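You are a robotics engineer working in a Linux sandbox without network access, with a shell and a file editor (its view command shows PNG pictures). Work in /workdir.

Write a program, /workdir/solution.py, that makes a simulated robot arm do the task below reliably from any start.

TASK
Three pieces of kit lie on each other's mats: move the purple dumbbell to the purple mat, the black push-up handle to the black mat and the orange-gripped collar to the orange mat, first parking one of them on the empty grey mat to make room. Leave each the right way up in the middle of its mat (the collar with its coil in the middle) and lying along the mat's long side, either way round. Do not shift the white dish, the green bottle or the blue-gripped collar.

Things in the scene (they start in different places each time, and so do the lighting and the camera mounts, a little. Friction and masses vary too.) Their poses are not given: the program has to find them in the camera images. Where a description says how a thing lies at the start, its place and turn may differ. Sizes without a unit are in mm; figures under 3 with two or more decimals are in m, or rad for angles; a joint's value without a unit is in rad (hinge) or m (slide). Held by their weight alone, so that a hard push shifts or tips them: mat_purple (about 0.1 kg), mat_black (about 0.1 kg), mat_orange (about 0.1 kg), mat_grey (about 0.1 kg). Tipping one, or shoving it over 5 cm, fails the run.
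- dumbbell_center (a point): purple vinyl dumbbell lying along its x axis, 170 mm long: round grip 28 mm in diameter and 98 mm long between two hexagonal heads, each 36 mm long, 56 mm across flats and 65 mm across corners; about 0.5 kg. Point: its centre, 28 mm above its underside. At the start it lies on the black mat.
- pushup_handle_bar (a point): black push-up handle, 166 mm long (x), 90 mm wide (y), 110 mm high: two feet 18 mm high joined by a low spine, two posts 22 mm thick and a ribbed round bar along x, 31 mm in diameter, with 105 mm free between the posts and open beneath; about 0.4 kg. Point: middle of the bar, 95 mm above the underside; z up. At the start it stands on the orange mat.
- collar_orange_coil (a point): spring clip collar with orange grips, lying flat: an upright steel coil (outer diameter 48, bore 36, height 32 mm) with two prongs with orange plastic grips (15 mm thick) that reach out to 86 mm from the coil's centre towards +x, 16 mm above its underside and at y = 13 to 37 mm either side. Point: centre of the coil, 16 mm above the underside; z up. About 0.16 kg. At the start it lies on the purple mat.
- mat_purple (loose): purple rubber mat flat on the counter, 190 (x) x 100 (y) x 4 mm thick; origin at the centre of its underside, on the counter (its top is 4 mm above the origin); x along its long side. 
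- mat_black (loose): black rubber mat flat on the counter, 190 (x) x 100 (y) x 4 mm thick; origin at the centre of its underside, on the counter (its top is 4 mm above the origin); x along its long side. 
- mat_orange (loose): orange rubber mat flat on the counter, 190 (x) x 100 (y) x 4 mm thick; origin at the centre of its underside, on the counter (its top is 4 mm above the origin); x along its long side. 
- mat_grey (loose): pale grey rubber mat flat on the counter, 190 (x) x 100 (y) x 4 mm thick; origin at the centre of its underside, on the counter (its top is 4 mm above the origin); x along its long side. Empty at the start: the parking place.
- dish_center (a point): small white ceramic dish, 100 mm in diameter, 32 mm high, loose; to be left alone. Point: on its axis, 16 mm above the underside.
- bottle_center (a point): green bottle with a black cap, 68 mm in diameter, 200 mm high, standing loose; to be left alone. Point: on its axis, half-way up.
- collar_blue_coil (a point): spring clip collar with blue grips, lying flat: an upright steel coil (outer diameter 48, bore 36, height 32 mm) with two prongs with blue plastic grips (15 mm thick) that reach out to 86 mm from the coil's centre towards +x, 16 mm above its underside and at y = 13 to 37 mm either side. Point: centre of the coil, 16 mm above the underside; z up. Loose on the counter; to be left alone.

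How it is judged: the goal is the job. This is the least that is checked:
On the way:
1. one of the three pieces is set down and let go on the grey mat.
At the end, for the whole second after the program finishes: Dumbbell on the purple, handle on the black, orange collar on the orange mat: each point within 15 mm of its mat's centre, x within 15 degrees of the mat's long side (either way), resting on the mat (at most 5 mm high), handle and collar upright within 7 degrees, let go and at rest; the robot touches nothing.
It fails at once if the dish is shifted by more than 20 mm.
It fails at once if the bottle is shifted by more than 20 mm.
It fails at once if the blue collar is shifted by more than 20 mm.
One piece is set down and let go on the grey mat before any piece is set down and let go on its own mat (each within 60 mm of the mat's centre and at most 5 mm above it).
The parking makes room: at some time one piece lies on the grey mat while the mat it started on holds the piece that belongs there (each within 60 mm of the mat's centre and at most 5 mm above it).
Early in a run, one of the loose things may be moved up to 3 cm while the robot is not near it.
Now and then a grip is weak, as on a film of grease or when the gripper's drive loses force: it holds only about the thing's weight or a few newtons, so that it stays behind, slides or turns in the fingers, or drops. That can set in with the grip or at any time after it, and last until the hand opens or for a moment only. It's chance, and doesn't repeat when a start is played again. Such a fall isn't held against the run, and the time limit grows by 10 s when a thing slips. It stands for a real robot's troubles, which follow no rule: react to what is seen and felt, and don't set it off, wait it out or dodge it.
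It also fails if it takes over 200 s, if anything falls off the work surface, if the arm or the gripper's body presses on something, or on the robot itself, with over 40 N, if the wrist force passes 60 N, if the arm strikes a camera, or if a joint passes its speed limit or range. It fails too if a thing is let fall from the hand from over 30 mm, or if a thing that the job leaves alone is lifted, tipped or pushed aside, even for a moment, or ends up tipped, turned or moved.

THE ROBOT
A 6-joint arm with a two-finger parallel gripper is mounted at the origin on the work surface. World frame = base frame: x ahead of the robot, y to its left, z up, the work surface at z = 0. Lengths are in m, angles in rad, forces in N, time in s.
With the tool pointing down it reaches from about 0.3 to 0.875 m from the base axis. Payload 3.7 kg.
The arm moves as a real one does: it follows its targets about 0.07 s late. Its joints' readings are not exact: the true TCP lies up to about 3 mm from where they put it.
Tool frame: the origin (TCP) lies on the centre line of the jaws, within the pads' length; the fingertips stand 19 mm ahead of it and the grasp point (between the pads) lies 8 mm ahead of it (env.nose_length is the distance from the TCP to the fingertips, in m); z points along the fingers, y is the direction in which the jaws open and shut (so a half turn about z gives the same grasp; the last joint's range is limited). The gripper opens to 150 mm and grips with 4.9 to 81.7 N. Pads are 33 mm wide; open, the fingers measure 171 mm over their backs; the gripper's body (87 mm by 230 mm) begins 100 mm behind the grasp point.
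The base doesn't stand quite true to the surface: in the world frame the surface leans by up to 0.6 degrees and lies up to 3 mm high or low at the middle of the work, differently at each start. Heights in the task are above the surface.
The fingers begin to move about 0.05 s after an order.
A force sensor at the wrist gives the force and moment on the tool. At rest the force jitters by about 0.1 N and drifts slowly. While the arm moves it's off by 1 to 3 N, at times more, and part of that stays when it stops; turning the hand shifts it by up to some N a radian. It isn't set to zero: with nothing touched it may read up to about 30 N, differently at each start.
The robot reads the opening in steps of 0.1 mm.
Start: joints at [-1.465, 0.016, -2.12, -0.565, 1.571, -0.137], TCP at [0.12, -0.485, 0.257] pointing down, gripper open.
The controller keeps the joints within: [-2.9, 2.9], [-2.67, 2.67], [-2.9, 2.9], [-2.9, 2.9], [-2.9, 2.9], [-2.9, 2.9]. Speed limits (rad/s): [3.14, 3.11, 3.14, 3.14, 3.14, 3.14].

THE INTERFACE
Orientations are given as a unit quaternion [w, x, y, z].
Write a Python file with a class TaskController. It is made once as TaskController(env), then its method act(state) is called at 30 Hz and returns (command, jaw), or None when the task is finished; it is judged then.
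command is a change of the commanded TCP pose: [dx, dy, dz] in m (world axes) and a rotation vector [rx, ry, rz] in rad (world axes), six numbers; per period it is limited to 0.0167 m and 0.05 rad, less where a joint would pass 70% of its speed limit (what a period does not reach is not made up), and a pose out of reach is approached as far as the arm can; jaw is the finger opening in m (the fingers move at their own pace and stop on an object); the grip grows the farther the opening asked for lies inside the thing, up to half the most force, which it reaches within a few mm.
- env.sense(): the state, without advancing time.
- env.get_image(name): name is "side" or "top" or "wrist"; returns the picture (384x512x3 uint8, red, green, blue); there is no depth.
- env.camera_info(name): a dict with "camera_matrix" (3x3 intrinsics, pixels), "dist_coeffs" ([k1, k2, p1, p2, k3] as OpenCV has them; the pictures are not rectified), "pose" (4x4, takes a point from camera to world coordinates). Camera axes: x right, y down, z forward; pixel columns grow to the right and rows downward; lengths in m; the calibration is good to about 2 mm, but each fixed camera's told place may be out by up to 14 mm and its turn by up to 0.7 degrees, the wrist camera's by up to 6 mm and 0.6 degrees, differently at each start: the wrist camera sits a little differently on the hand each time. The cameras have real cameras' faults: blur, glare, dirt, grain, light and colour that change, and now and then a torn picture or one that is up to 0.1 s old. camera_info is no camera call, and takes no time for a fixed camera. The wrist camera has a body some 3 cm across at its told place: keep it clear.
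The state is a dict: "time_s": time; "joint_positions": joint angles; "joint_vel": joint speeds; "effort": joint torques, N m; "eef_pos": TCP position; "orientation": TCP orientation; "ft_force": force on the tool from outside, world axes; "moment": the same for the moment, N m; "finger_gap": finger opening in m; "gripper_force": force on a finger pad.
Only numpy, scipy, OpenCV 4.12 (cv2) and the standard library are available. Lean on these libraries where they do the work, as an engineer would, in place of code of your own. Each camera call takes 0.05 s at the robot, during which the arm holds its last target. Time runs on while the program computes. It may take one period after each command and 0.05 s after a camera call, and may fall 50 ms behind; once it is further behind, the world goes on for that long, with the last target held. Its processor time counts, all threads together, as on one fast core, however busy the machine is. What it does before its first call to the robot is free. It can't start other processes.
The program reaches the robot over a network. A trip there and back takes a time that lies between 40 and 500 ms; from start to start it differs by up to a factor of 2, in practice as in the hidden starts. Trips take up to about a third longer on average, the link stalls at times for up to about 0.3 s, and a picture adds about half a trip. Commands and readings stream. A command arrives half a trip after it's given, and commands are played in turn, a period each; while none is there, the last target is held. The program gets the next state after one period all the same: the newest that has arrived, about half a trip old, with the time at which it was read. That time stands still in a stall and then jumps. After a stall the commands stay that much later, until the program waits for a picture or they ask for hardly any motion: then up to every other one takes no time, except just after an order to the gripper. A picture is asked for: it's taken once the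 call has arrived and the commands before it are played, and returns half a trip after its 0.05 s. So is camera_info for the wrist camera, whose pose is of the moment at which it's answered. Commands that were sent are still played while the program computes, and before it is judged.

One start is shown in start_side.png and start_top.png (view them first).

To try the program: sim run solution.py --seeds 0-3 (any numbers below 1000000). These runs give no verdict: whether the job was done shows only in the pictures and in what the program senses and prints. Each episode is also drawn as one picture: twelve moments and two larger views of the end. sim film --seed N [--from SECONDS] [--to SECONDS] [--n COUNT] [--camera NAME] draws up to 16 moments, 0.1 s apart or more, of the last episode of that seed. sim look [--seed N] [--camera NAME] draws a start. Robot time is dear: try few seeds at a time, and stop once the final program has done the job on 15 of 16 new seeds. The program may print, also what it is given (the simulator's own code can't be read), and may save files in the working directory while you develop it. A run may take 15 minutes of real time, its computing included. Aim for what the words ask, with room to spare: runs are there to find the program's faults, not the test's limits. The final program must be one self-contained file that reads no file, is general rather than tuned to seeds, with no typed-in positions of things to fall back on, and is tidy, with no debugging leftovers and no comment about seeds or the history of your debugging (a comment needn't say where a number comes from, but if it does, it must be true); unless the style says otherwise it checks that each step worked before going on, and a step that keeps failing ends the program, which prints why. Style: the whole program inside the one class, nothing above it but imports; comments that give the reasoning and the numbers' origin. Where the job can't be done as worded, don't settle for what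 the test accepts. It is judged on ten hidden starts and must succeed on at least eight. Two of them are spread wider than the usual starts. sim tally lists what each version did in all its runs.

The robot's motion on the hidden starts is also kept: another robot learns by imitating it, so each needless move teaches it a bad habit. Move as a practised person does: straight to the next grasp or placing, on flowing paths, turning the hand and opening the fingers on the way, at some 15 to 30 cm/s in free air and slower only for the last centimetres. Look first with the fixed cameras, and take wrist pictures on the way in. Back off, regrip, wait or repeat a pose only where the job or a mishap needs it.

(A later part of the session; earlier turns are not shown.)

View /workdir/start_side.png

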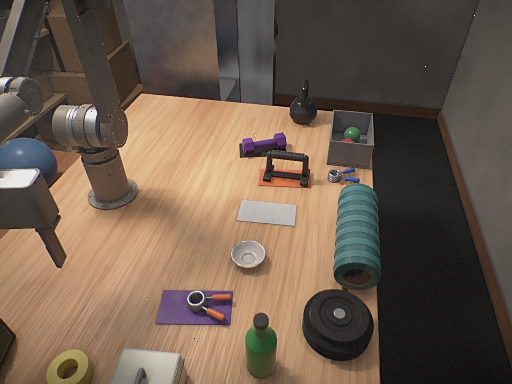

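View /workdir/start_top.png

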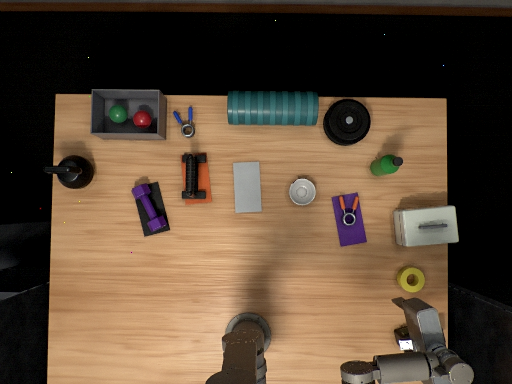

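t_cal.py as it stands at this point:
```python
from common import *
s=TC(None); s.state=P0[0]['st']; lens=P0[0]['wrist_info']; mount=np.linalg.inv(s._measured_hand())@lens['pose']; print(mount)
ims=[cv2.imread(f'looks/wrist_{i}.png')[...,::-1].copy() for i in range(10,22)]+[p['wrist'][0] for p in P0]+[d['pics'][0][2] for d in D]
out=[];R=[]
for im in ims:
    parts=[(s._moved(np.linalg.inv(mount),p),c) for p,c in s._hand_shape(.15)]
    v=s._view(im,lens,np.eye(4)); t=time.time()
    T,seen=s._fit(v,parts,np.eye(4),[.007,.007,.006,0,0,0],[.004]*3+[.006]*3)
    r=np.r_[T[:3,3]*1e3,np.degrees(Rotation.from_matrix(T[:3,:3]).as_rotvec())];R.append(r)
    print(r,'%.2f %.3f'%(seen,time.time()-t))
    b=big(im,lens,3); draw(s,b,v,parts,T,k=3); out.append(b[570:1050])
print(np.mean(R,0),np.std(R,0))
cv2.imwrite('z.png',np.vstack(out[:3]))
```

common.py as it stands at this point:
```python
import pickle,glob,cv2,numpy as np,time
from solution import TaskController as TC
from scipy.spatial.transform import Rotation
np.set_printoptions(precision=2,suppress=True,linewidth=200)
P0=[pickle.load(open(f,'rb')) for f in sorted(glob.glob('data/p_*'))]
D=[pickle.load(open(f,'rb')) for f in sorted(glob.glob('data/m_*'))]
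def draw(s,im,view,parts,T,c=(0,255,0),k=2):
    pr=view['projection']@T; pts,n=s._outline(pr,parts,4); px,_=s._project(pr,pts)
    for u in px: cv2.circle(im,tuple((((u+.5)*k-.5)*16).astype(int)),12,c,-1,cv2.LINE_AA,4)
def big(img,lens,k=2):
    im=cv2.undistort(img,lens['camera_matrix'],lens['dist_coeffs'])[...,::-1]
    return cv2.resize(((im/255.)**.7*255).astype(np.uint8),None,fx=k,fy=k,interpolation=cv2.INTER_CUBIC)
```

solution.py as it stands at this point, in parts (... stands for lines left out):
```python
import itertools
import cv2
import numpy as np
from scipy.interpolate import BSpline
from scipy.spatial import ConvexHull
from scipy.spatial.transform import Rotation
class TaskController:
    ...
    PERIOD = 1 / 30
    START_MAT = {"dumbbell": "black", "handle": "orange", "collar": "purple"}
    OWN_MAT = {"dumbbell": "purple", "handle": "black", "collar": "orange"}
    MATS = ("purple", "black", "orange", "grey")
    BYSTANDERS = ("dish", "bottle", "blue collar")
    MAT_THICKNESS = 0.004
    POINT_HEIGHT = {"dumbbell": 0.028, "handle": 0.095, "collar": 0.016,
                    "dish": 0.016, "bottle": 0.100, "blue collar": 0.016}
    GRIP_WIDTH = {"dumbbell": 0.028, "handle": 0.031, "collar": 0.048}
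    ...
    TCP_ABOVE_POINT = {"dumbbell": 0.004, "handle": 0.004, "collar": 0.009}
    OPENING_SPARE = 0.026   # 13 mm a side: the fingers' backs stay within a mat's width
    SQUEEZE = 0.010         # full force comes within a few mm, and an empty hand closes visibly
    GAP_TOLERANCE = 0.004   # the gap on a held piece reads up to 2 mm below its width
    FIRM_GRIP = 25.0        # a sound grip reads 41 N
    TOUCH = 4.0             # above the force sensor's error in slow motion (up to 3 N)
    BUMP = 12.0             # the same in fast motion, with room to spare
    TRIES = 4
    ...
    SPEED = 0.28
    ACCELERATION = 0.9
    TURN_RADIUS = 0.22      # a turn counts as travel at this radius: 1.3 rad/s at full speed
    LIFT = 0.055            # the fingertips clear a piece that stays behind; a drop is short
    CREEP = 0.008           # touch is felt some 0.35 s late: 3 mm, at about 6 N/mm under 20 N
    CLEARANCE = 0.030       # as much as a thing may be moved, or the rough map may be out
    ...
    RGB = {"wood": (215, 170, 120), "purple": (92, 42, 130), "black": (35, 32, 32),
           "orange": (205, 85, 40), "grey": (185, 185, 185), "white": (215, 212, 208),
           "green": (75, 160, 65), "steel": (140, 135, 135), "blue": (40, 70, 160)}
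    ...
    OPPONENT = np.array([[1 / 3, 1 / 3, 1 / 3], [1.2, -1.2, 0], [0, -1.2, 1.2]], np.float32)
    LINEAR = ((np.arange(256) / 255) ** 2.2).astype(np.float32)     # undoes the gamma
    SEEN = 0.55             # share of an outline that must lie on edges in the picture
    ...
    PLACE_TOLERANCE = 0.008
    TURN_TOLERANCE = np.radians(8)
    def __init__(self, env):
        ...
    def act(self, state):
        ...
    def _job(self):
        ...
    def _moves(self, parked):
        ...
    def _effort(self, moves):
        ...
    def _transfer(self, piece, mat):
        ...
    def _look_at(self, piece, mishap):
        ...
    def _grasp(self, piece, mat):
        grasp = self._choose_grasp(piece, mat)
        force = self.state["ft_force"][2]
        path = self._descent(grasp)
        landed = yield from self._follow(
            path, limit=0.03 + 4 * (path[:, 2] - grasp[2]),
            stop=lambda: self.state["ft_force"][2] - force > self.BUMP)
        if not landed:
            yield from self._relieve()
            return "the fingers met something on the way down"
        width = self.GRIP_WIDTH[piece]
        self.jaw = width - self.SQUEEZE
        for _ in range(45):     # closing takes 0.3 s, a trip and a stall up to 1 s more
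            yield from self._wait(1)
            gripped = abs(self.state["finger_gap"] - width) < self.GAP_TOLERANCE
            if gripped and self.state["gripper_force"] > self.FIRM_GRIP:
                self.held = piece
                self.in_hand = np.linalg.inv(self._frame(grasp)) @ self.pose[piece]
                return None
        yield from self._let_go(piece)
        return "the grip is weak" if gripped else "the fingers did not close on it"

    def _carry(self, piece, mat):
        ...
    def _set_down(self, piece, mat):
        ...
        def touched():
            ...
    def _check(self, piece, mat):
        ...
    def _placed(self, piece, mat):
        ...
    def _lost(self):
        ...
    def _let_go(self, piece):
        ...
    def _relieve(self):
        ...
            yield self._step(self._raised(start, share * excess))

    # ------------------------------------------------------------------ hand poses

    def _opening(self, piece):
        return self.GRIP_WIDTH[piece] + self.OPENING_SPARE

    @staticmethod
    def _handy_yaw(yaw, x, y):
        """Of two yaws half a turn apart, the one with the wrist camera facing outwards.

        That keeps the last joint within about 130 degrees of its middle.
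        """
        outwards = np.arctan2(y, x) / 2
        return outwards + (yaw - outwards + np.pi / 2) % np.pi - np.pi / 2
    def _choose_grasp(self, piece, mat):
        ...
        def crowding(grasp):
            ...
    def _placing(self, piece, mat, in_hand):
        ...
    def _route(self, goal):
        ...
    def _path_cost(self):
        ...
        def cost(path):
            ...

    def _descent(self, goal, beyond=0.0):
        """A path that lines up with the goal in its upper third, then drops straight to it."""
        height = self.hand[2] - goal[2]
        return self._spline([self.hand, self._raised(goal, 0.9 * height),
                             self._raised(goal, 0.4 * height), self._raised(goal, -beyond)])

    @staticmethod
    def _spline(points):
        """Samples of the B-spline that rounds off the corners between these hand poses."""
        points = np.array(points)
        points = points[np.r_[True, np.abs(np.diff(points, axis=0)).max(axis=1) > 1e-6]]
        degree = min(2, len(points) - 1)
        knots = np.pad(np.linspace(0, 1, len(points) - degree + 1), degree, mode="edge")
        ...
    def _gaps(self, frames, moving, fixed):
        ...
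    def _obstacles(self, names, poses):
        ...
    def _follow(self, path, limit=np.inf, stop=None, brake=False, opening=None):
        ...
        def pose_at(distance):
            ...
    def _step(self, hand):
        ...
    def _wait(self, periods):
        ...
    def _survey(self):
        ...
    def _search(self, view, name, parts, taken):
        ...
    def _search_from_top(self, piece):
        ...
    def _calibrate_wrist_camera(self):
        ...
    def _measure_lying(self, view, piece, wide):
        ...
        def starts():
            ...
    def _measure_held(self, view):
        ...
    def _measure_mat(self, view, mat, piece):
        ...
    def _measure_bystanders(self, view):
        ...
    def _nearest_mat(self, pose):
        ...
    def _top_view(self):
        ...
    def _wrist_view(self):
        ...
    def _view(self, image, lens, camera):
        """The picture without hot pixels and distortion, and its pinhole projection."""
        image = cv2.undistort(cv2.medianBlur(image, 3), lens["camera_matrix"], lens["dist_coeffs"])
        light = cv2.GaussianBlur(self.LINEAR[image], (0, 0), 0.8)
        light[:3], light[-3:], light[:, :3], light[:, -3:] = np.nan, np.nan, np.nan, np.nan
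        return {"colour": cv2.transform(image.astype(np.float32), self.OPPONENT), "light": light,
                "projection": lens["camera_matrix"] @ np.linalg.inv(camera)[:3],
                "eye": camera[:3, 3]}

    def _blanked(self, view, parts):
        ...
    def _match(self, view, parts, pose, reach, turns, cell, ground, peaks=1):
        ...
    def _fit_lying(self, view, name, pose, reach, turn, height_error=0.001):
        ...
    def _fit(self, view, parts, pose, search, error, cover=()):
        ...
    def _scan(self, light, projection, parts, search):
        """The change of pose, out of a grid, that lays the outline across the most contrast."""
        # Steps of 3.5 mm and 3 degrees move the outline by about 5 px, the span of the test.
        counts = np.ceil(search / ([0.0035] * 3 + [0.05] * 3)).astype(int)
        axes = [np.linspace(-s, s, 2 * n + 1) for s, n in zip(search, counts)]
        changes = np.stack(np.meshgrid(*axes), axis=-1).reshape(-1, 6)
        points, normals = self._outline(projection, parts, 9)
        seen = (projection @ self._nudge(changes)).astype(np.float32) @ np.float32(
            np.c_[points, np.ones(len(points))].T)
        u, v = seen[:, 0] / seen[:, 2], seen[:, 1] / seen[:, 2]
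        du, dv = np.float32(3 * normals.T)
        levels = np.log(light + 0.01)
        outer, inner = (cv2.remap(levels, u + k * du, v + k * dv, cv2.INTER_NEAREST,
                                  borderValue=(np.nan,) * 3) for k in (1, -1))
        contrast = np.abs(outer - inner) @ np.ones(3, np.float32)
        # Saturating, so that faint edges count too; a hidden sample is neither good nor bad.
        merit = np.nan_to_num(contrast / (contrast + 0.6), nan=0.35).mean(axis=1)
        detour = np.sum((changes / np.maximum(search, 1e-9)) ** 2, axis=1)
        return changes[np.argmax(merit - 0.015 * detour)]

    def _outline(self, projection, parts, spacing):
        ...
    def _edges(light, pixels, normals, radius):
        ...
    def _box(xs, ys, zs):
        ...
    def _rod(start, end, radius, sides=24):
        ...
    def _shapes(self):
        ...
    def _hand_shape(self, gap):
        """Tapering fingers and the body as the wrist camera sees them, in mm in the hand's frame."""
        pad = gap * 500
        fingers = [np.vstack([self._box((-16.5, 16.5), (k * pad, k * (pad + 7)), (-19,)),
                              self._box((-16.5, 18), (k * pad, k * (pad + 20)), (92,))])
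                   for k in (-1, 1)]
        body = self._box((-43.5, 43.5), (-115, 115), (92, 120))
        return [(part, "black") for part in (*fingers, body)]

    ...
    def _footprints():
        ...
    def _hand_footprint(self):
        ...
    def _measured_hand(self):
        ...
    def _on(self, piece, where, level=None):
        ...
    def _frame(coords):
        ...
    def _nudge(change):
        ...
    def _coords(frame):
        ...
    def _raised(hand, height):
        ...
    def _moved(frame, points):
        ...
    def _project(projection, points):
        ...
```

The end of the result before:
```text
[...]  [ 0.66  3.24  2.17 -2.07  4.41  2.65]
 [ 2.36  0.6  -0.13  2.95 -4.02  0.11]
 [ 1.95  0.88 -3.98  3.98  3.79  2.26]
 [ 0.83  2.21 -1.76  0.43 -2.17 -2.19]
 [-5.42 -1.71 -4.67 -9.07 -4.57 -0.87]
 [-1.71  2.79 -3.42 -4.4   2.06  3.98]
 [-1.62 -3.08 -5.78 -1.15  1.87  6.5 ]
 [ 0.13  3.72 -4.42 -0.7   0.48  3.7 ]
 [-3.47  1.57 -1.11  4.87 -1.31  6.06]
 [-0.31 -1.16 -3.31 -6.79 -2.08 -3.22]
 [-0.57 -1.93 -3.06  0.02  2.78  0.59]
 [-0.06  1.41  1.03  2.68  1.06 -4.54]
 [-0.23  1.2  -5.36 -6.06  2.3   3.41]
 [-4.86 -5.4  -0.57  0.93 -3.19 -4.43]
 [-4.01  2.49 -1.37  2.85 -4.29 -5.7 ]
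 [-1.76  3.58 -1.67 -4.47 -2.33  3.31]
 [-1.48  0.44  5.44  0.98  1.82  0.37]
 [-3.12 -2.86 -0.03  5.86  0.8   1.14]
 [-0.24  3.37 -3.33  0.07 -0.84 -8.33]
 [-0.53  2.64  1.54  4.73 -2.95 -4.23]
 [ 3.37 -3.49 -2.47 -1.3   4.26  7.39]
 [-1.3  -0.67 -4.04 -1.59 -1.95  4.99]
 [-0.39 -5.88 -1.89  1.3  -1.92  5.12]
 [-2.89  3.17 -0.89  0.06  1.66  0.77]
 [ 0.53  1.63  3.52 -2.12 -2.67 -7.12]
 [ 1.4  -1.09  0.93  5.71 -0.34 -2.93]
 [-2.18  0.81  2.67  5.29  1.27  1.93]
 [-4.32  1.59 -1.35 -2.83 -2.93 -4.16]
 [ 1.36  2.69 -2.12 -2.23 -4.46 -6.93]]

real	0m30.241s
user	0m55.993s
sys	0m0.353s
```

```bash
cd /workdir; python3 - <<'E'
s=open('solution.py').read()
a=s.index('        """Tapering fingers'); b=s.index('    @staticmethod\n    def _footprints')
s=s[:a]+'''        """The fingers, their slides and the body, in mm in the hand's frame.

        These are their outlines as fitted to wrist pictures of 30 differently mounted cameras.
        """
        box, pad = self._box, gap * 500 + 0.5
        fingers = [np.vstack([box((-16, 15.3), (k * pad, k * (pad + 9.2)), (-18.5,)),
                              box((-16, 15.1), (k * pad, k * (pad + 11.8)), (92,))])
                   for k in (-1, 1)]
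        slides = [box((-16, 16.5), (k * (pad + 4), k * (pad + 55)), (92, 100)) for k in (-1, 1)]
        body = box((-25, 24.8), (-115, 115), (105, 109.6))
        return [(part, "black") for part in (*fingers, *slides, body)]

'''+s[b:]
open('solution.py','w').write(s)
E
python3 t_cal.py
cat > t_pc.py <<'E'
from common import *
class Env:
    def set(e,p): e.p=p
    def get_image(e,n): return e.p[2]
    def camera_info(e,n): return e.p[3]
    def sense(e): return e.p[4]
def c(s,T): x=s._coords(T); return np.r_[x[:3]*1e3,np.degrees(x[3:])]
for j,d in enumerate(D):
    e=Env(); s=TC(e); P={p[0]:p for p in d['pics']}
    e.set(P['top']); t=time.time(); s._survey(); print('survey',time.time()-t); e.set(P['start']); s._calibrate_wrist_camera(); s.hand=s._coords(s._measured_hand())
    f=s._fit
    def fit(*a,**k):
        r=f(*a,**k); print('      fit',len(a[1]),c(s,r[0]),'%.2f'%r[1]); return r
    s._fit=fit
    out=[]
    for piece,mat in s.START_MAT.items():
        for tag in('hover','at','held','aside','rel'):
            e.set(P[tag+'_'+piece]); t=time.time(); v=s._wrist_view(); print(tag,piece)
            if tag=='hover': print('   rough',c(s,s.pose[piece])); s._measure_lying(v,piece,False)
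            elif tag in('held','aside'):
                s.held=piece; s._measure_held(v); s._measure_mat(v,mat,piece); print('   in hand',c(s,s.in_hand))
            else:
                s.pose[piece],_=s._fit_lying(v,piece,s.pose[piece],.012,.15,.005); s._measure_mat(v,mat,piece)
                s.in_hand=np.linalg.inv(v['hand'])@s.pose[piece]; print('   in hand',c(s,s.in_hand))
            print('   t %.3f'%(time.time()-t))
            b=big(e.p[2],s.lens); draw(s,b,v,s.shape[piece],s.pose[piece]); draw(s,b,v,s.shape[mat],s.pose[mat],(0,255,255))
            if tag in('hover','held'): out.append(b[:680,200:750])
    cv2.imwrite(f'z{j}.png',np.vstack([np.hstack(out[0::2]),np.hstack(out[1::2])]))
E
python3 t_pc.py
```

View /workdir/z1.png

```text
[[-0.   -0.97 -0.23  0.08]
 [-1.    0.   -0.   -0.02]
 [ 0.    0.23 -0.97  0.19]
 [ 0.    0.    0.    1.  ]]
[-3.01  4.28 -0.88  0.46 -0.42 -0.18] 0.86 0.012
[ 1.56  5.57 -1.35  0.38  0.04  0.21] 0.88 0.010
[-4.59  3.98  1.2   0.3   0.06 -0.04] 0.79 0.009
[ 2.97  3.14 -7.48  0.68  0.01  0.22] 0.85 0.009
[ 1.71  4.44 -5.34  0.46 -0.25  0.02] 0.88 0.009
[-2.2   1.54 -4.37 -0.21 -0.39  0.04] 0.73 0.009
[ 2.46  6.52 -2.04 -0.06 -0.04  0.2 ] 0.73 0.010
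[-0.31 -0.32 -8.69  0.58 -0.15  0.46] 0.89 0.009
[ 3.82  6.76 -3.77 -0.13  0.02  0.22] 0.68 0.010
[-2.76  3.6  -4.75  0.65 -0.22  0.37] 0.81 0.009
[ 4.44  2.45 -1.45 -0.21 -0.3  -0.13] 0.75 0.009
[ 0.59  0.79 -5.98  0.64 -0.07  0.12] 0.87 0.009
[-3.05  4.17 -4.55  0.41 -0.39 -0.09] 0.85 0.011
[ 2.59  4.93 -5.61  0.33 -0.47 -0.28] 0.82 0.010
[ 6.23 -1.5  -2.27 -0.33  0.28  0.31] 0.63 0.010
[-2.2   1.53 -4.4  -0.22 -0.38  0.05] 0.73 0.010
[ 0.52  3.24 -3.86  0.23 -0.17  0.09] [3.09 2.28 2.51 0.35 0.21 0.2 ]
survey 0.49643874168395996
hover dumbbell
   rough [ 477.   -447.45   32.      0.53   -0.  ]
      fit 5 [ 461.2  -449.73   30.56    2.77   -0.  ] 0.66
      fit 5 [ 461.2  -449.73   30.51    2.83   -0.  ] 0.66
      fit 5 [ 461.19 -449.73   30.5     2.83   -0.  ] 0.66
      fit 5 [ 461.21 -449.74   30.5     2.88   -0.  ] 0.67
      fit 5 [ 461.2  -449.72   30.55    2.77   -0.  ] 0.67
      fit 1 [ 460.16 -451.41    3.7   -10.91   -0.  ] 0.94
      fit 5 [ 461.22 -449.74   30.97    2.75   -0.  ] 0.66
      fit 2 [ 625.13 -488.97   99.7     0.     -0.  ] 0.00
   t 0.200
at dumbbell
      fit 5 [ 460.59 -448.84   30.85    2.92   -0.  ] 0.79
      fit 1 [ 458.51 -450.26    2.99  -10.64    0.  ] 0.88
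   in hand [ 0.61  8.9  -6.18  0.92 -0.01]
   t 0.026
held dumbbell
      fit 5 [ 460.52 -448.91   77.6     3.88    1.86] 0.34
      fit 1 [ 459.3  -450.28    2.94  -10.81    0.  ] 0.88
   in hand [ 0.61  8.9  -6.18  0.92 -0.01]
   t 0.022
aside dumbbell
      fit 5 [ 380.71 -448.99   73.87    3.28   -0.  ] 0.35
      fit 1 [ 459.75 -449.78    2.41  -11.04    0.  ] 0.97
   in hand [ 0.61  8.9  -6.18  0.92 -0.01]
   t 0.022
rel dumbbell
      fit 5 [ 380.39 -440.69   69.99    2.06   -0.01] 0.33
      fit 1 [ 458.42 -450.1     2.35  -10.8     0.  ] 0.88
   in hand [-79.28  19.93  35.04   0.06  -0.01]
   t 0.025
hover handle
   rough [ 651.65 -212.38   98.7    21.15   -0.  ]
      fit 6 [ 652.25 -212.62   96.28   21.88    0.  ] 0.70
      fit 6 [ 652.22 -212.62   96.23   21.88    0.  ] 0.70
      fit 6 [ 652.29 -212.61   95.83   21.89    0.  ] 0.72
      fit 6 [ 652.27 -212.62   96.13   21.89    0.  ] 0.71
      fit 6 [ 652.25 -212.62   96.28   21.88    0.  ] 0.70
      fit 1 [ 649.87 -207.96    6.04   16.48   -0.  ] 0.90
      fit 6 [ 651.94 -212.87  100.39   21.97    0.  ] 0.68
   t 0.132
at handle
      fit 6 [ 650.2  -212.29   97.96   21.92    0.  ] 0.71
      fit 1 [ 651.22 -205.74    5.22   16.22    0.  ] 0.72
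   in hand [-6.26 12.36 -6.18 -1.08 -0.  ]
   t 0.021
held handle
      fit 6 [ 650.44 -210.64  134.87   21.7     0.25] 0.40
      fit 1 [ 646.87 -207.64    5.02   16.82    0.  ] 0.97
   in hand [-6.26 12.36 -6.18 -1.08 -0.  ]
   t 0.022
aside handle
      fit 6 [ 570.3  -210.46  134.53   22.28    0.15] 0.34
      fit 1 [ 664.09 -202.95    5.07   16.41    0.  ] 0.87
   in hand [-6.26 12.36 -6.18 -1.08 -0.  ]
   t 0.021
rel handle
      fit 6 [ 569.28 -215.33  136.59   15.67   -0.03] 0.45
      fit 1 [ 647.67 -207.      4.94   16.26   -0.  ] 0.81
   in hand [-81.85  41.05  35.31  -7.32  -0.05]
   t 0.023
hover collar
   rough [414.92 420.12  21.17  37.2   -0.  ]
      fit 6 [415.46 416.72  22.02  33.82  -0.  ] 0.55
      fit 6 [415.45 416.69  22.06  33.83  -0.  ] 0.55
      fit 6 [365.24 500.04  21.25  75.75   0.  ] 0.05
      fit 6 [355.76 336.46  22.   -89.65  -0.  ] 0.18
      fit 6 [415.45 416.71  22.06  33.81  -0.  ] 0.56
      fit 1 [427.05 404.91   2.95  -1.02  -0.  ] 1.00
      fit 6 [415.12 416.9   19.59  33.81  -0.  ] 0.55
   t 0.189
at collar
      fit 6 [413.28 418.49  25.12  33.73  -0.  ] 0.60
      fit 1 [424.33 406.4    4.43  -1.06  -0.  ] 1.00
   in hand [ 4.74 10.3  -7.91 -2.27 -0.02]
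   t 0.029
held collar
      fit 6 [414.26 419.39  52.86  24.29  12.61] 0.26
      fit 1 [424.46 406.17   4.7   -1.03  -0.  ] 0.93
   in hand [ 4.74 10.3  -7.91 -2.27 -0.02]
   t 0.028
aside collar
      fit 6 [333.29 418.42  49.7   29.54   6.9 ] 0.25
      fit 1 [425.28 406.14   4.83  -1.21  -0.  ] 0.92
   in hand [ 4.74 10.3  -7.91 -2.27 -0.02]
   t 0.025
rel collar
      fit 6 [336.47 411.82  63.88  32.43   0.02] 0.17
      fit 1 [424.22 406.4    4.81  -1.04  -0.  ] 0.92
   in hand [-61.25  49.99  32.33  -3.58  -0.02]
   t 0.025
survey 0.5040590763092041
hover dumbbell
   rough [531.48 399.94  32.     2.25  -0.  ]
      fit 5 [534.46 395.66  33.66   2.4    0.  ] 0.77
      fit 5 [534.45 395.66  33.67   2.4    0.  ] 0.77
      fit 5 [534.46 395.66  33.66   2.4    0.  ] 0.77
      fit 5 [534.45 395.66  33.66   2.4    0.  ] 0.78
      fit 5 [534.45 395.66  33.68   2.4    0.  ] 0.77
      fit 1 [534.51 388.49   5.95  -5.25  -0.  ] 1.00
      fit 5 [534.45 395.66  33.77   2.41   0.  ] 0.77
   t 0.216
at dumbbell
      fit 5 [533.99 396.49  30.39   1.85   0.  ] 0.69
      fit 1 [533.9  388.56   4.47  -5.02  -0.  ] 1.00
   in hand [ 0.88 -3.55 -6.6  -1.15 -0.02]
   t 0.029
held dumbbell
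      fit 5 [535.07 395.28  67.92   2.47  -2.23] 0.33
      fit 1 [533.75 388.33   4.63  -5.12  -0.  ] 0.98
   in hand [ 0.88 -3.55 -6.6  -1.15 -0.02]
   t 0.023
aside dumbbell
      fit 5 [454.49 396.57  66.81   2.26  -1.47] 0.37
      fit 1 [535.86 389.24   5.84  -5.08  -0.  ] 1.00
   in hand [ 0.88 -3.55 -6.6  -1.15 -0.02]
   t 0.023
rel dumbbell
      fit 5 [451.93 404.06  72.55   1.33  -0.04] 0.20
      fit 1 [533.78 388.74   4.91  -5.07  -0.  ] 0.85
   in hand [-80.75   8.26  38.26  -1.67  -0.04]
   t 0.023
hover handle
   rough [461.15 -46.47 100.95  21.15  -0.  ]
      fit 6 [458.99 -42.15  96.93  20.71  -0.  ] 0.75
      fit 6 [458.99 -42.15  96.91  20.72  -0.  ] 0.75
      fit 6 [458.99 -42.15  96.93  20.71  -0.  ] 0.75
      fit 6 [458.99 -42.15  96.91  20.72  -0.  ] 0.75
      fit 6 [458.99 -42.16  96.91  20.73  -0.  ] 0.75
      fit 1 [463.06 -43.78   0.43  11.78   0.  ] 0.98
      fit 6 [459.04 -42.18  95.66  20.71  -0.  ] 0.76
   t 0.140
at handle
      fit 6 [455.44 -41.62  90.42  20.44  -0.  ] 0.81
      fit 1 [459.39 -42.35   0.13  12.22   0.  ] 0.90
   in hand [ -0.35  -0.51 -13.59  -2.56  -0.02]
   t 0.026
held handle
      fit 6 [454.27 -39.27 135.55  21.31  -0.19] 0.73
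      fit 1 [459.06 -42.32   0.14  12.01   0.  ] 0.99
   in hand [-0.42  2.08 -8.55 -1.69 -0.21]
   t 0.022
aside handle
      fit 6 [374.66 -39.25 135.93  21.43  -0.19] 0.73
      fit 1 [459.2  -42.17  -0.93  11.94   0.  ] 0.98
   in hand [-0.36  1.99 -8.26 -1.6  -0.2 ]
   t 0.023
rel handle
      fit 6 [372.93 -32.87 136.62  17.51  -0.18] 0.34
      fit 1 [459.49 -42.27  -0.89  12.08   0.  ] 0.79
   in hand [-72.95  39.82  35.05  -5.49  -0.18]
   t 0.025
hover collar
   rough [ 573.2  -398.73   17.45  -10.93   -0.  ]
      fit 6 [ 571.07 -397.6    13.94   -9.65    0.  ] 0.38
      fit 6 [ 571.01 -397.55   13.83   -9.69    0.  ] 0.38
      fit 6 [ 569.68 -391.69   13.66  -13.88    0.  ] 0.47
      fit 6 [ 571.04 -397.65   13.86   -9.68    0.  ] 0.36
      fit 6 [ 569.2  -394.37   19.36  -12.21    0.  ] 0.59
      fit 1 [ 570.74 -403.53   -1.23  -15.48    0.  ] 1.00
      fit 6 [ 569.13 -393.83   15.24  -12.33   -0.  ] 0.58
      fit 1 [ 558.83 -200.63   12.04   -0.65   -0.  ] 1.00
      fit 2 [ 663.58 -537.51   95.17    1.55   -0.  ] 0.68
   t 0.214
at collar
      fit 6 [ 571.35 -397.08   14.76   -9.78   -0.  ] 0.45
      fit 1 [ 570.86 -402.91   -2.12  -15.49    0.  ] 0.99
   in hand [  3.08  -1.23 -18.27  -0.78  -0.01]
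   t 0.026
held collar
      fit 6 [ 572.5  -396.85   62.74   -7.99    3.63] 0.48
      fit 1 [ 570.37 -402.96   -2.1   -15.45    0.  ] 1.00
   in hand [  3.08  -1.23 -18.27  -0.78  -0.01]
   t 0.026
aside collar
      fit 6 [ 491.39 -397.34   65.38   -7.54    6.43] 0.44
      fit 1 [ 571.41 -402.88   -2.2   -15.51    0.  ] 0.92
   in hand [  3.08  -1.23 -18.27  -0.78  -0.01]
   t 0.029
rel collar
      fit 6 [ 489.86 -401.47   57.24  -11.6    -0.02] 0.19
      fit 1 [ 570.86 -402.84   -2.48  -15.53    0.  ] 0.92
   in hand [-76.7  -18.32  27.34  -2.6   -0.04]
   t 0.027
```

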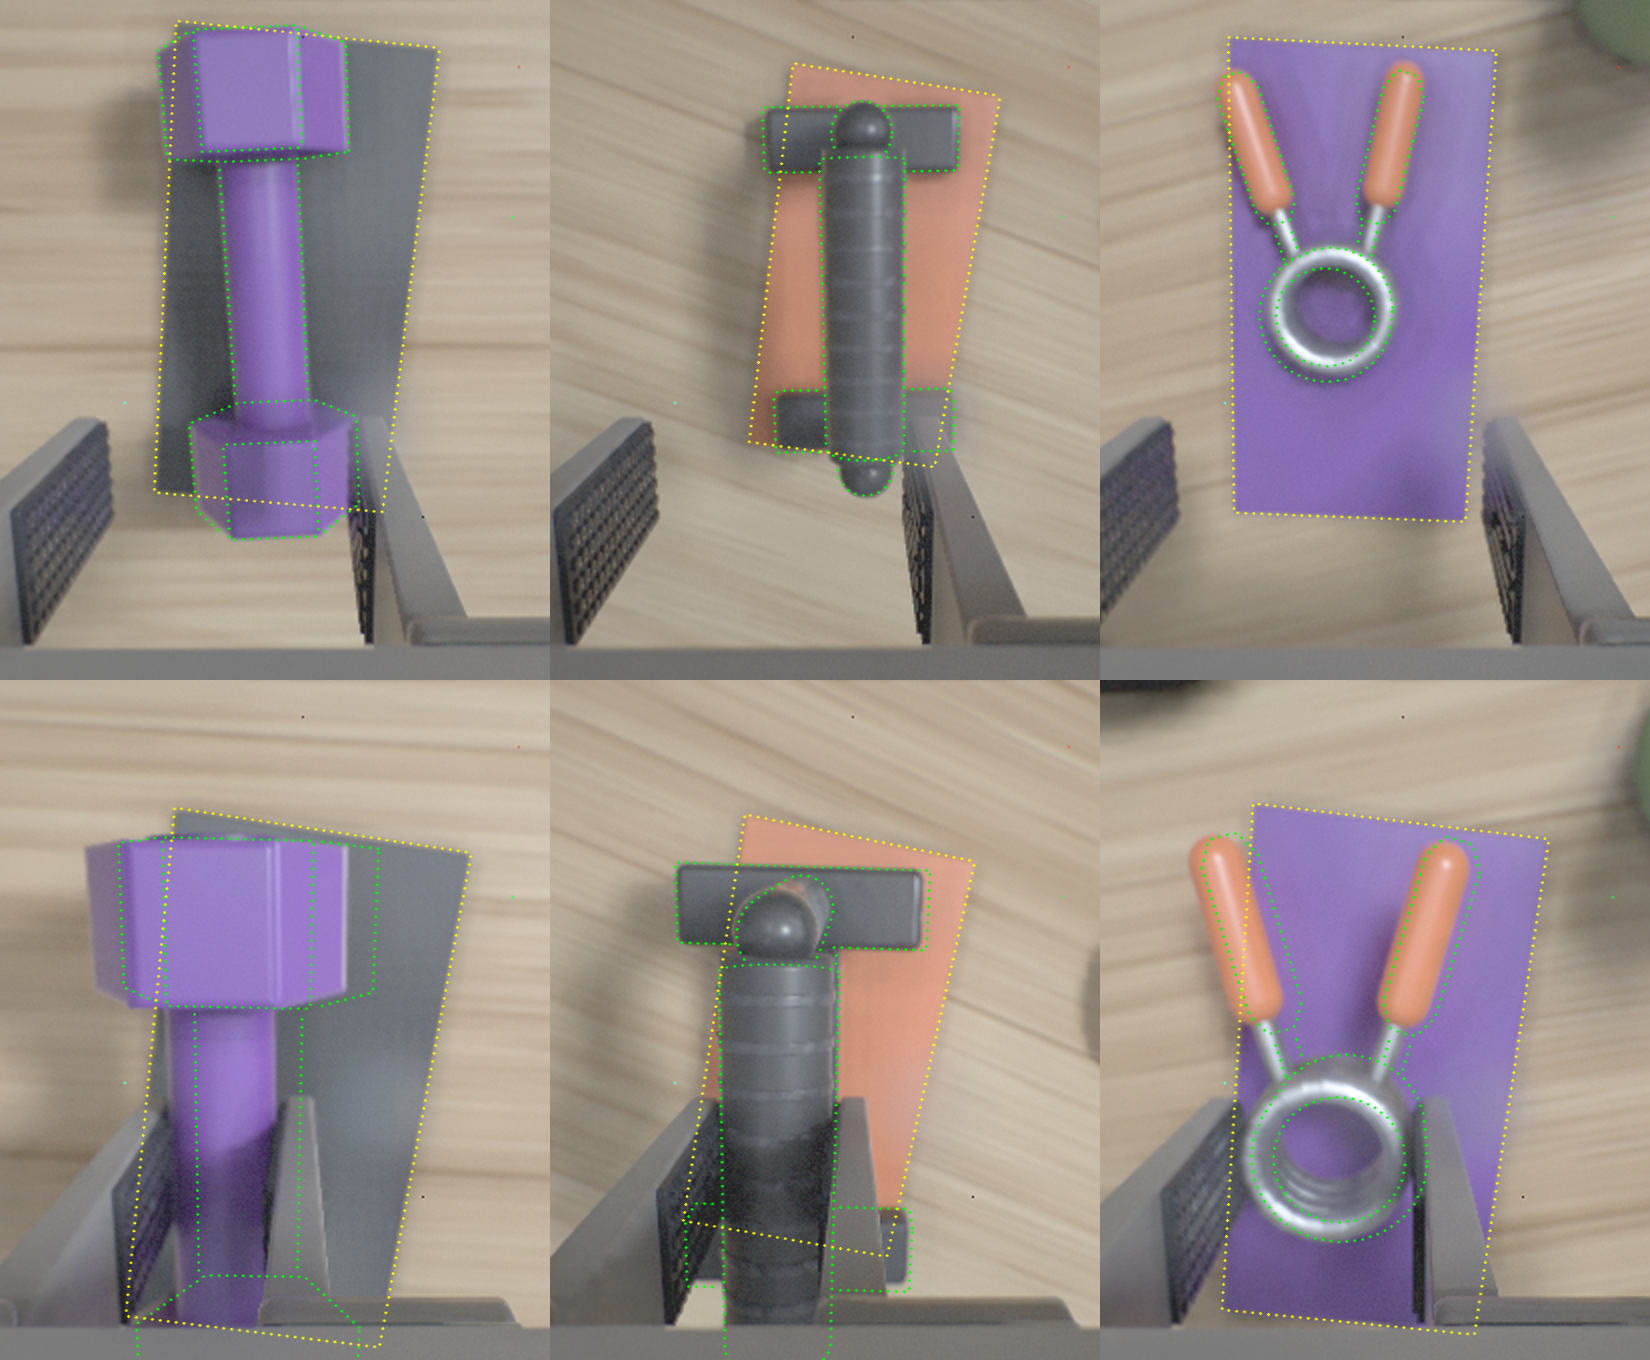

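```bash
cd /workdir; python3 - <<'E'
s=open('solution.py').read()
s=s.replace("(105, 109.6))","(109.6, 115))")
s=s.replace('''        # Steps of 3.5 mm and 3 degrees move the outline by about 5 px, the span of the test.
        counts = np.ceil(search / ([0.0035] * 3 + [0.05] * 3)).astype(int)
''','''        points, normals = self._outline(projection, parts, 9)
        # Each step moves the outline by up to about 5 px, within the 6 px span of the test.
        shift = 0.012 * np.median(self._project(projection, points)[1])
        counts = np.ceil(search / ([shift] * 3 + [0.05] * 3)).astype(int)
''').replace('''reshape(-1, 6)
        points, normals = self._outline(projection, parts, 9)
''','''reshape(-1, 6)
''')
s=s.replace('''                self.in_hand = np.linalg.inv(self._frame(grasp)) @ self.pose[piece]
''','''                self.in_hand = np.linalg.inv(self._frame(grasp)) @ self.pose[piece]
''')
open('solution.py','w').write(s)
s=open('t_pc.py').read()
s=s.replace("s.held=piece;","s.held=piece; s.in_hand[1,3]=0;").replace("            else:\n","            else:\n                if tag=='rel': s.pose[piece]=v['hand']@s.in_hand\n")
open('t_pc.py','w').write(s)
E
python3 t_cal.py|tail -17
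cat > t_shape.py <<'E'
from common import *
from scipy.optimize import minimize
class Env:
    def set(e,p): e.p=p
    def get_image(e,n): return e.p[2]
    def camera_info(e,n): return e.p[3]
    def sense(e): return e.p[4]
s=TC(None); box,rod,ends=s._box,s._rod,(-1,1)
def caps(a,b,r):
    a,b=np.array(a,float),np.array(b,float); d=(b-a)/np.linalg.norm(b-a)
    return np.vstack([rod(a-d*r*np.sin(t),b+d*r*np.sin(t),r*np.cos(t),16) for t in(0,.6,1.2)])
def collar(g):
    return [*((rod((20,k*g[0],0),(36,k*g[1],0),g[2]),'steel') for k in ends),*((caps((g[3],k*g[4],0),(g[5],k*g[6],0),g[7]),'orange') for k in ends),(rod((0,0,12.9),(0,0,13),g[8]),'steel'),(rod((0,0,12.9),(0,0,13),g[9]),'black')]
def handle(g):
    return [(p,'black') for p in(box((-55,55),(-g[0],g[0]),(-95,-85)),*(box((k*g[1],k*g[2]),(-g[3],g[3]),(-95+g[8],-77)) for k in ends),*(caps((k*g[4],0,-70),(k*g[5],0,0),11) for k in ends),rod((-g[6],0,0),(g[6],0,0),g[7]))]
def dumb(g):
    return [(p,'purple') for p in(rod((-49,0,0),(49,0,0),g[0]),*(rod((k*g[1],0,0),(k*g[2],0,0),g[3],6) for k in ends),*(box((k*g[1],k*g[2]),(-g[4],g[4]),(28,)) for k in ends))]
G={'collar':(collar,[12.5,17,2.6,42,19.5,79,29.5,7.3,23.5,18]),'handle':(handle,[12,55,83,44.5,69,64,55,15.5,2]),'dumbbell':(dumb,[14,49,85,32.3,16])}
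for p,(f,g) in G.items(): s.shape[p]=f(g)
data={p:[] for p in G}
for d in D:
    e=Env(); s.env=e; P={p[0]:p for p in d['pics']}; s.map_errors=[]
    e.set(P['top']); s._survey(); e.set(P['start']); s._calibrate_wrist_camera(); s.hand=s._coords(s._measured_hand())
    for piece,mat in s.START_MAT.items():
        for tag in('hover','at','rel'):
            e.set(P[tag+'_'+piece]); v=s._wrist_view(); s.SEEN=.3
            s._measure_lying(v,piece,False); data[piece].append([v,s.pose[piece],e.p[2],s.pose[mat]])
out=[]
for p,(f,g) in G.items():
    g=np.array(g,float)
    def score(g):
        parts=f(g); tot=0
        for v,T,_,_ in data[p]:
            pr=v['projection']@T; pts,n=s._outline(pr,parts,3); px,_=s._project(pr,pts); o,st=s._edges(v['light'],px,n,3); ok=np.isfinite(o)
            tot+=np.mean(st[ok]*np.exp(-.5*(o[ok]/1.)**2))
        return tot/len(data[p])
    for it in range(4):
        for i in range(len(g)):
            c=[g+np.eye(len(g))[i]*k for k in(0,-.4,.4,-1,1)]; g=c[np.argmax([score(x) for x in c])]
        seen=[]
        for r in data[p]: r[1],se=s._fit(r[0],f(g),s._on(p,r[1],r[3][2,3]),[0]*6,[.03,.03,.0005,0,0,.2]); seen.append(se)
        print(p,g,score(g),np.array(seen))
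    print('free z',np.array([(s._fit(r[0],f(g),r[1],[0]*6,[.03,.03,.01,0,0,.2])[0]-r[1])[2,3]*1e3 for r in data[p]]))
    row=[]
    for r in data[p][1::3]+data[p][:1]:
        b=big(r[2],s.lens); draw(s,b,r[0],f(g),r[1]); row.append(b[60:660,250:700])
    out.append(np.hstack(row))
cv2.imwrite('z.png',np.vstack(out))
E
python3 t_shape.py
```

View /workdir/z.png

```text
[-3.98  1.86  2.42 -0.06 -0.24 -0.29] 0.92 0.076
[ 0.63  3.27  2.18 -0.1   0.25  0.14] 0.92 0.032
[-0.8  -1.85 -5.34 -0.16 -0.17  0.  ] 0.95 0.039
[ 2.06  0.87 -3.96  0.22  0.2   0.15] 0.91 0.031
[ 0.79  2.14 -1.85 -0.01 -0.09 -0.08] 0.94 0.031
[-5.19 -1.7  -4.57 -0.51 -0.29 -0.02] 0.93 0.032
[-1.53  2.78 -3.37 -0.24  0.05  0.18] 0.94 0.034
[-1.54 -3.07 -5.73 -0.06  0.09  0.38] 0.92 0.033
[ 0.4   3.64 -4.47 -0.08 -0.02  0.26] 0.91 0.035
[-3.55  1.53 -1.09  0.28 -0.07  0.29] 0.92 0.032
[-0.26 -1.12 -3.27 -0.37 -0.13 -0.18] 0.94 0.036
[-0.68 -1.91 -2.99  0.02  0.18  0.03] 0.91 0.033
[-4.2   1.58 -1.37 -0.17 -0.18 -0.2 ] 0.88 0.034
[ 1.4   2.53 -2.27 -0.17 -0.26 -0.38] 0.91 0.034
[ 3.19 -3.67 -2.37 -0.13  0.3   0.41] 0.89 0.036
[-5.2  -1.69 -4.56 -0.5  -0.28 -0.01] 0.93 0.033
[-1.15  0.32 -2.66 -0.13 -0.04  0.04] [2.53 2.33 2.29 0.21 0.19 0.23]
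Traceback (most recent call last):
  File "/workdir/t_shape.py", line 27, in <module>
    s._measure_lying(v,piece,False); data[piece].append([v,s.pose[piece],e.p[2],s.pose[mat]])
    ~~~~~~~~~~~~~~~~^^^^^^^^^^^^^^^
  File "/workdir/solution.py", line 537, in _measure_lying
    self._measure_bystanders(view)
    ~~~~~~~~~~~~~~~~~~~~~~~~^^^^^^
  File "/workdir/solution.py", line 576, in _measure_bystanders
    pose, seen = self._fit_lying(view, name, self.pose[name], 0.04, 0)
                 ~~~~~~~~~~~~~~~^^^^^^^^^^^^^^^^^^^^^^^^^^^^^^^^^^^^^^
  File "/workdir/solution.py", line 657, in _fit_lying
    return self._fit(view, self.shape[name], pose, [reach, reach, 0, 0, 0, turn],
           ~~~~~~~~~^^^^^^^^^^^^^^^^^^^^^^^^^^^^^^^^^^^^^^^^^^^^^^^^^^^^^^^^^^^^^
  File "/workdir/solution.py", line 667, in _fit
    change = self._scan(light, view["projection"] @ pose, parts, np.array(search, float))
  File "/workdir/solution.py", line 697, in _scan
    axes = [np.linspace(-s, s, 2 * n + 1) for s, n in zip(search, counts)]
            ~~~~~~~~~~~^^^^^^^^^^^^^^^^^^
ValueError: Number of samples, -222047, must be non-negative.
```

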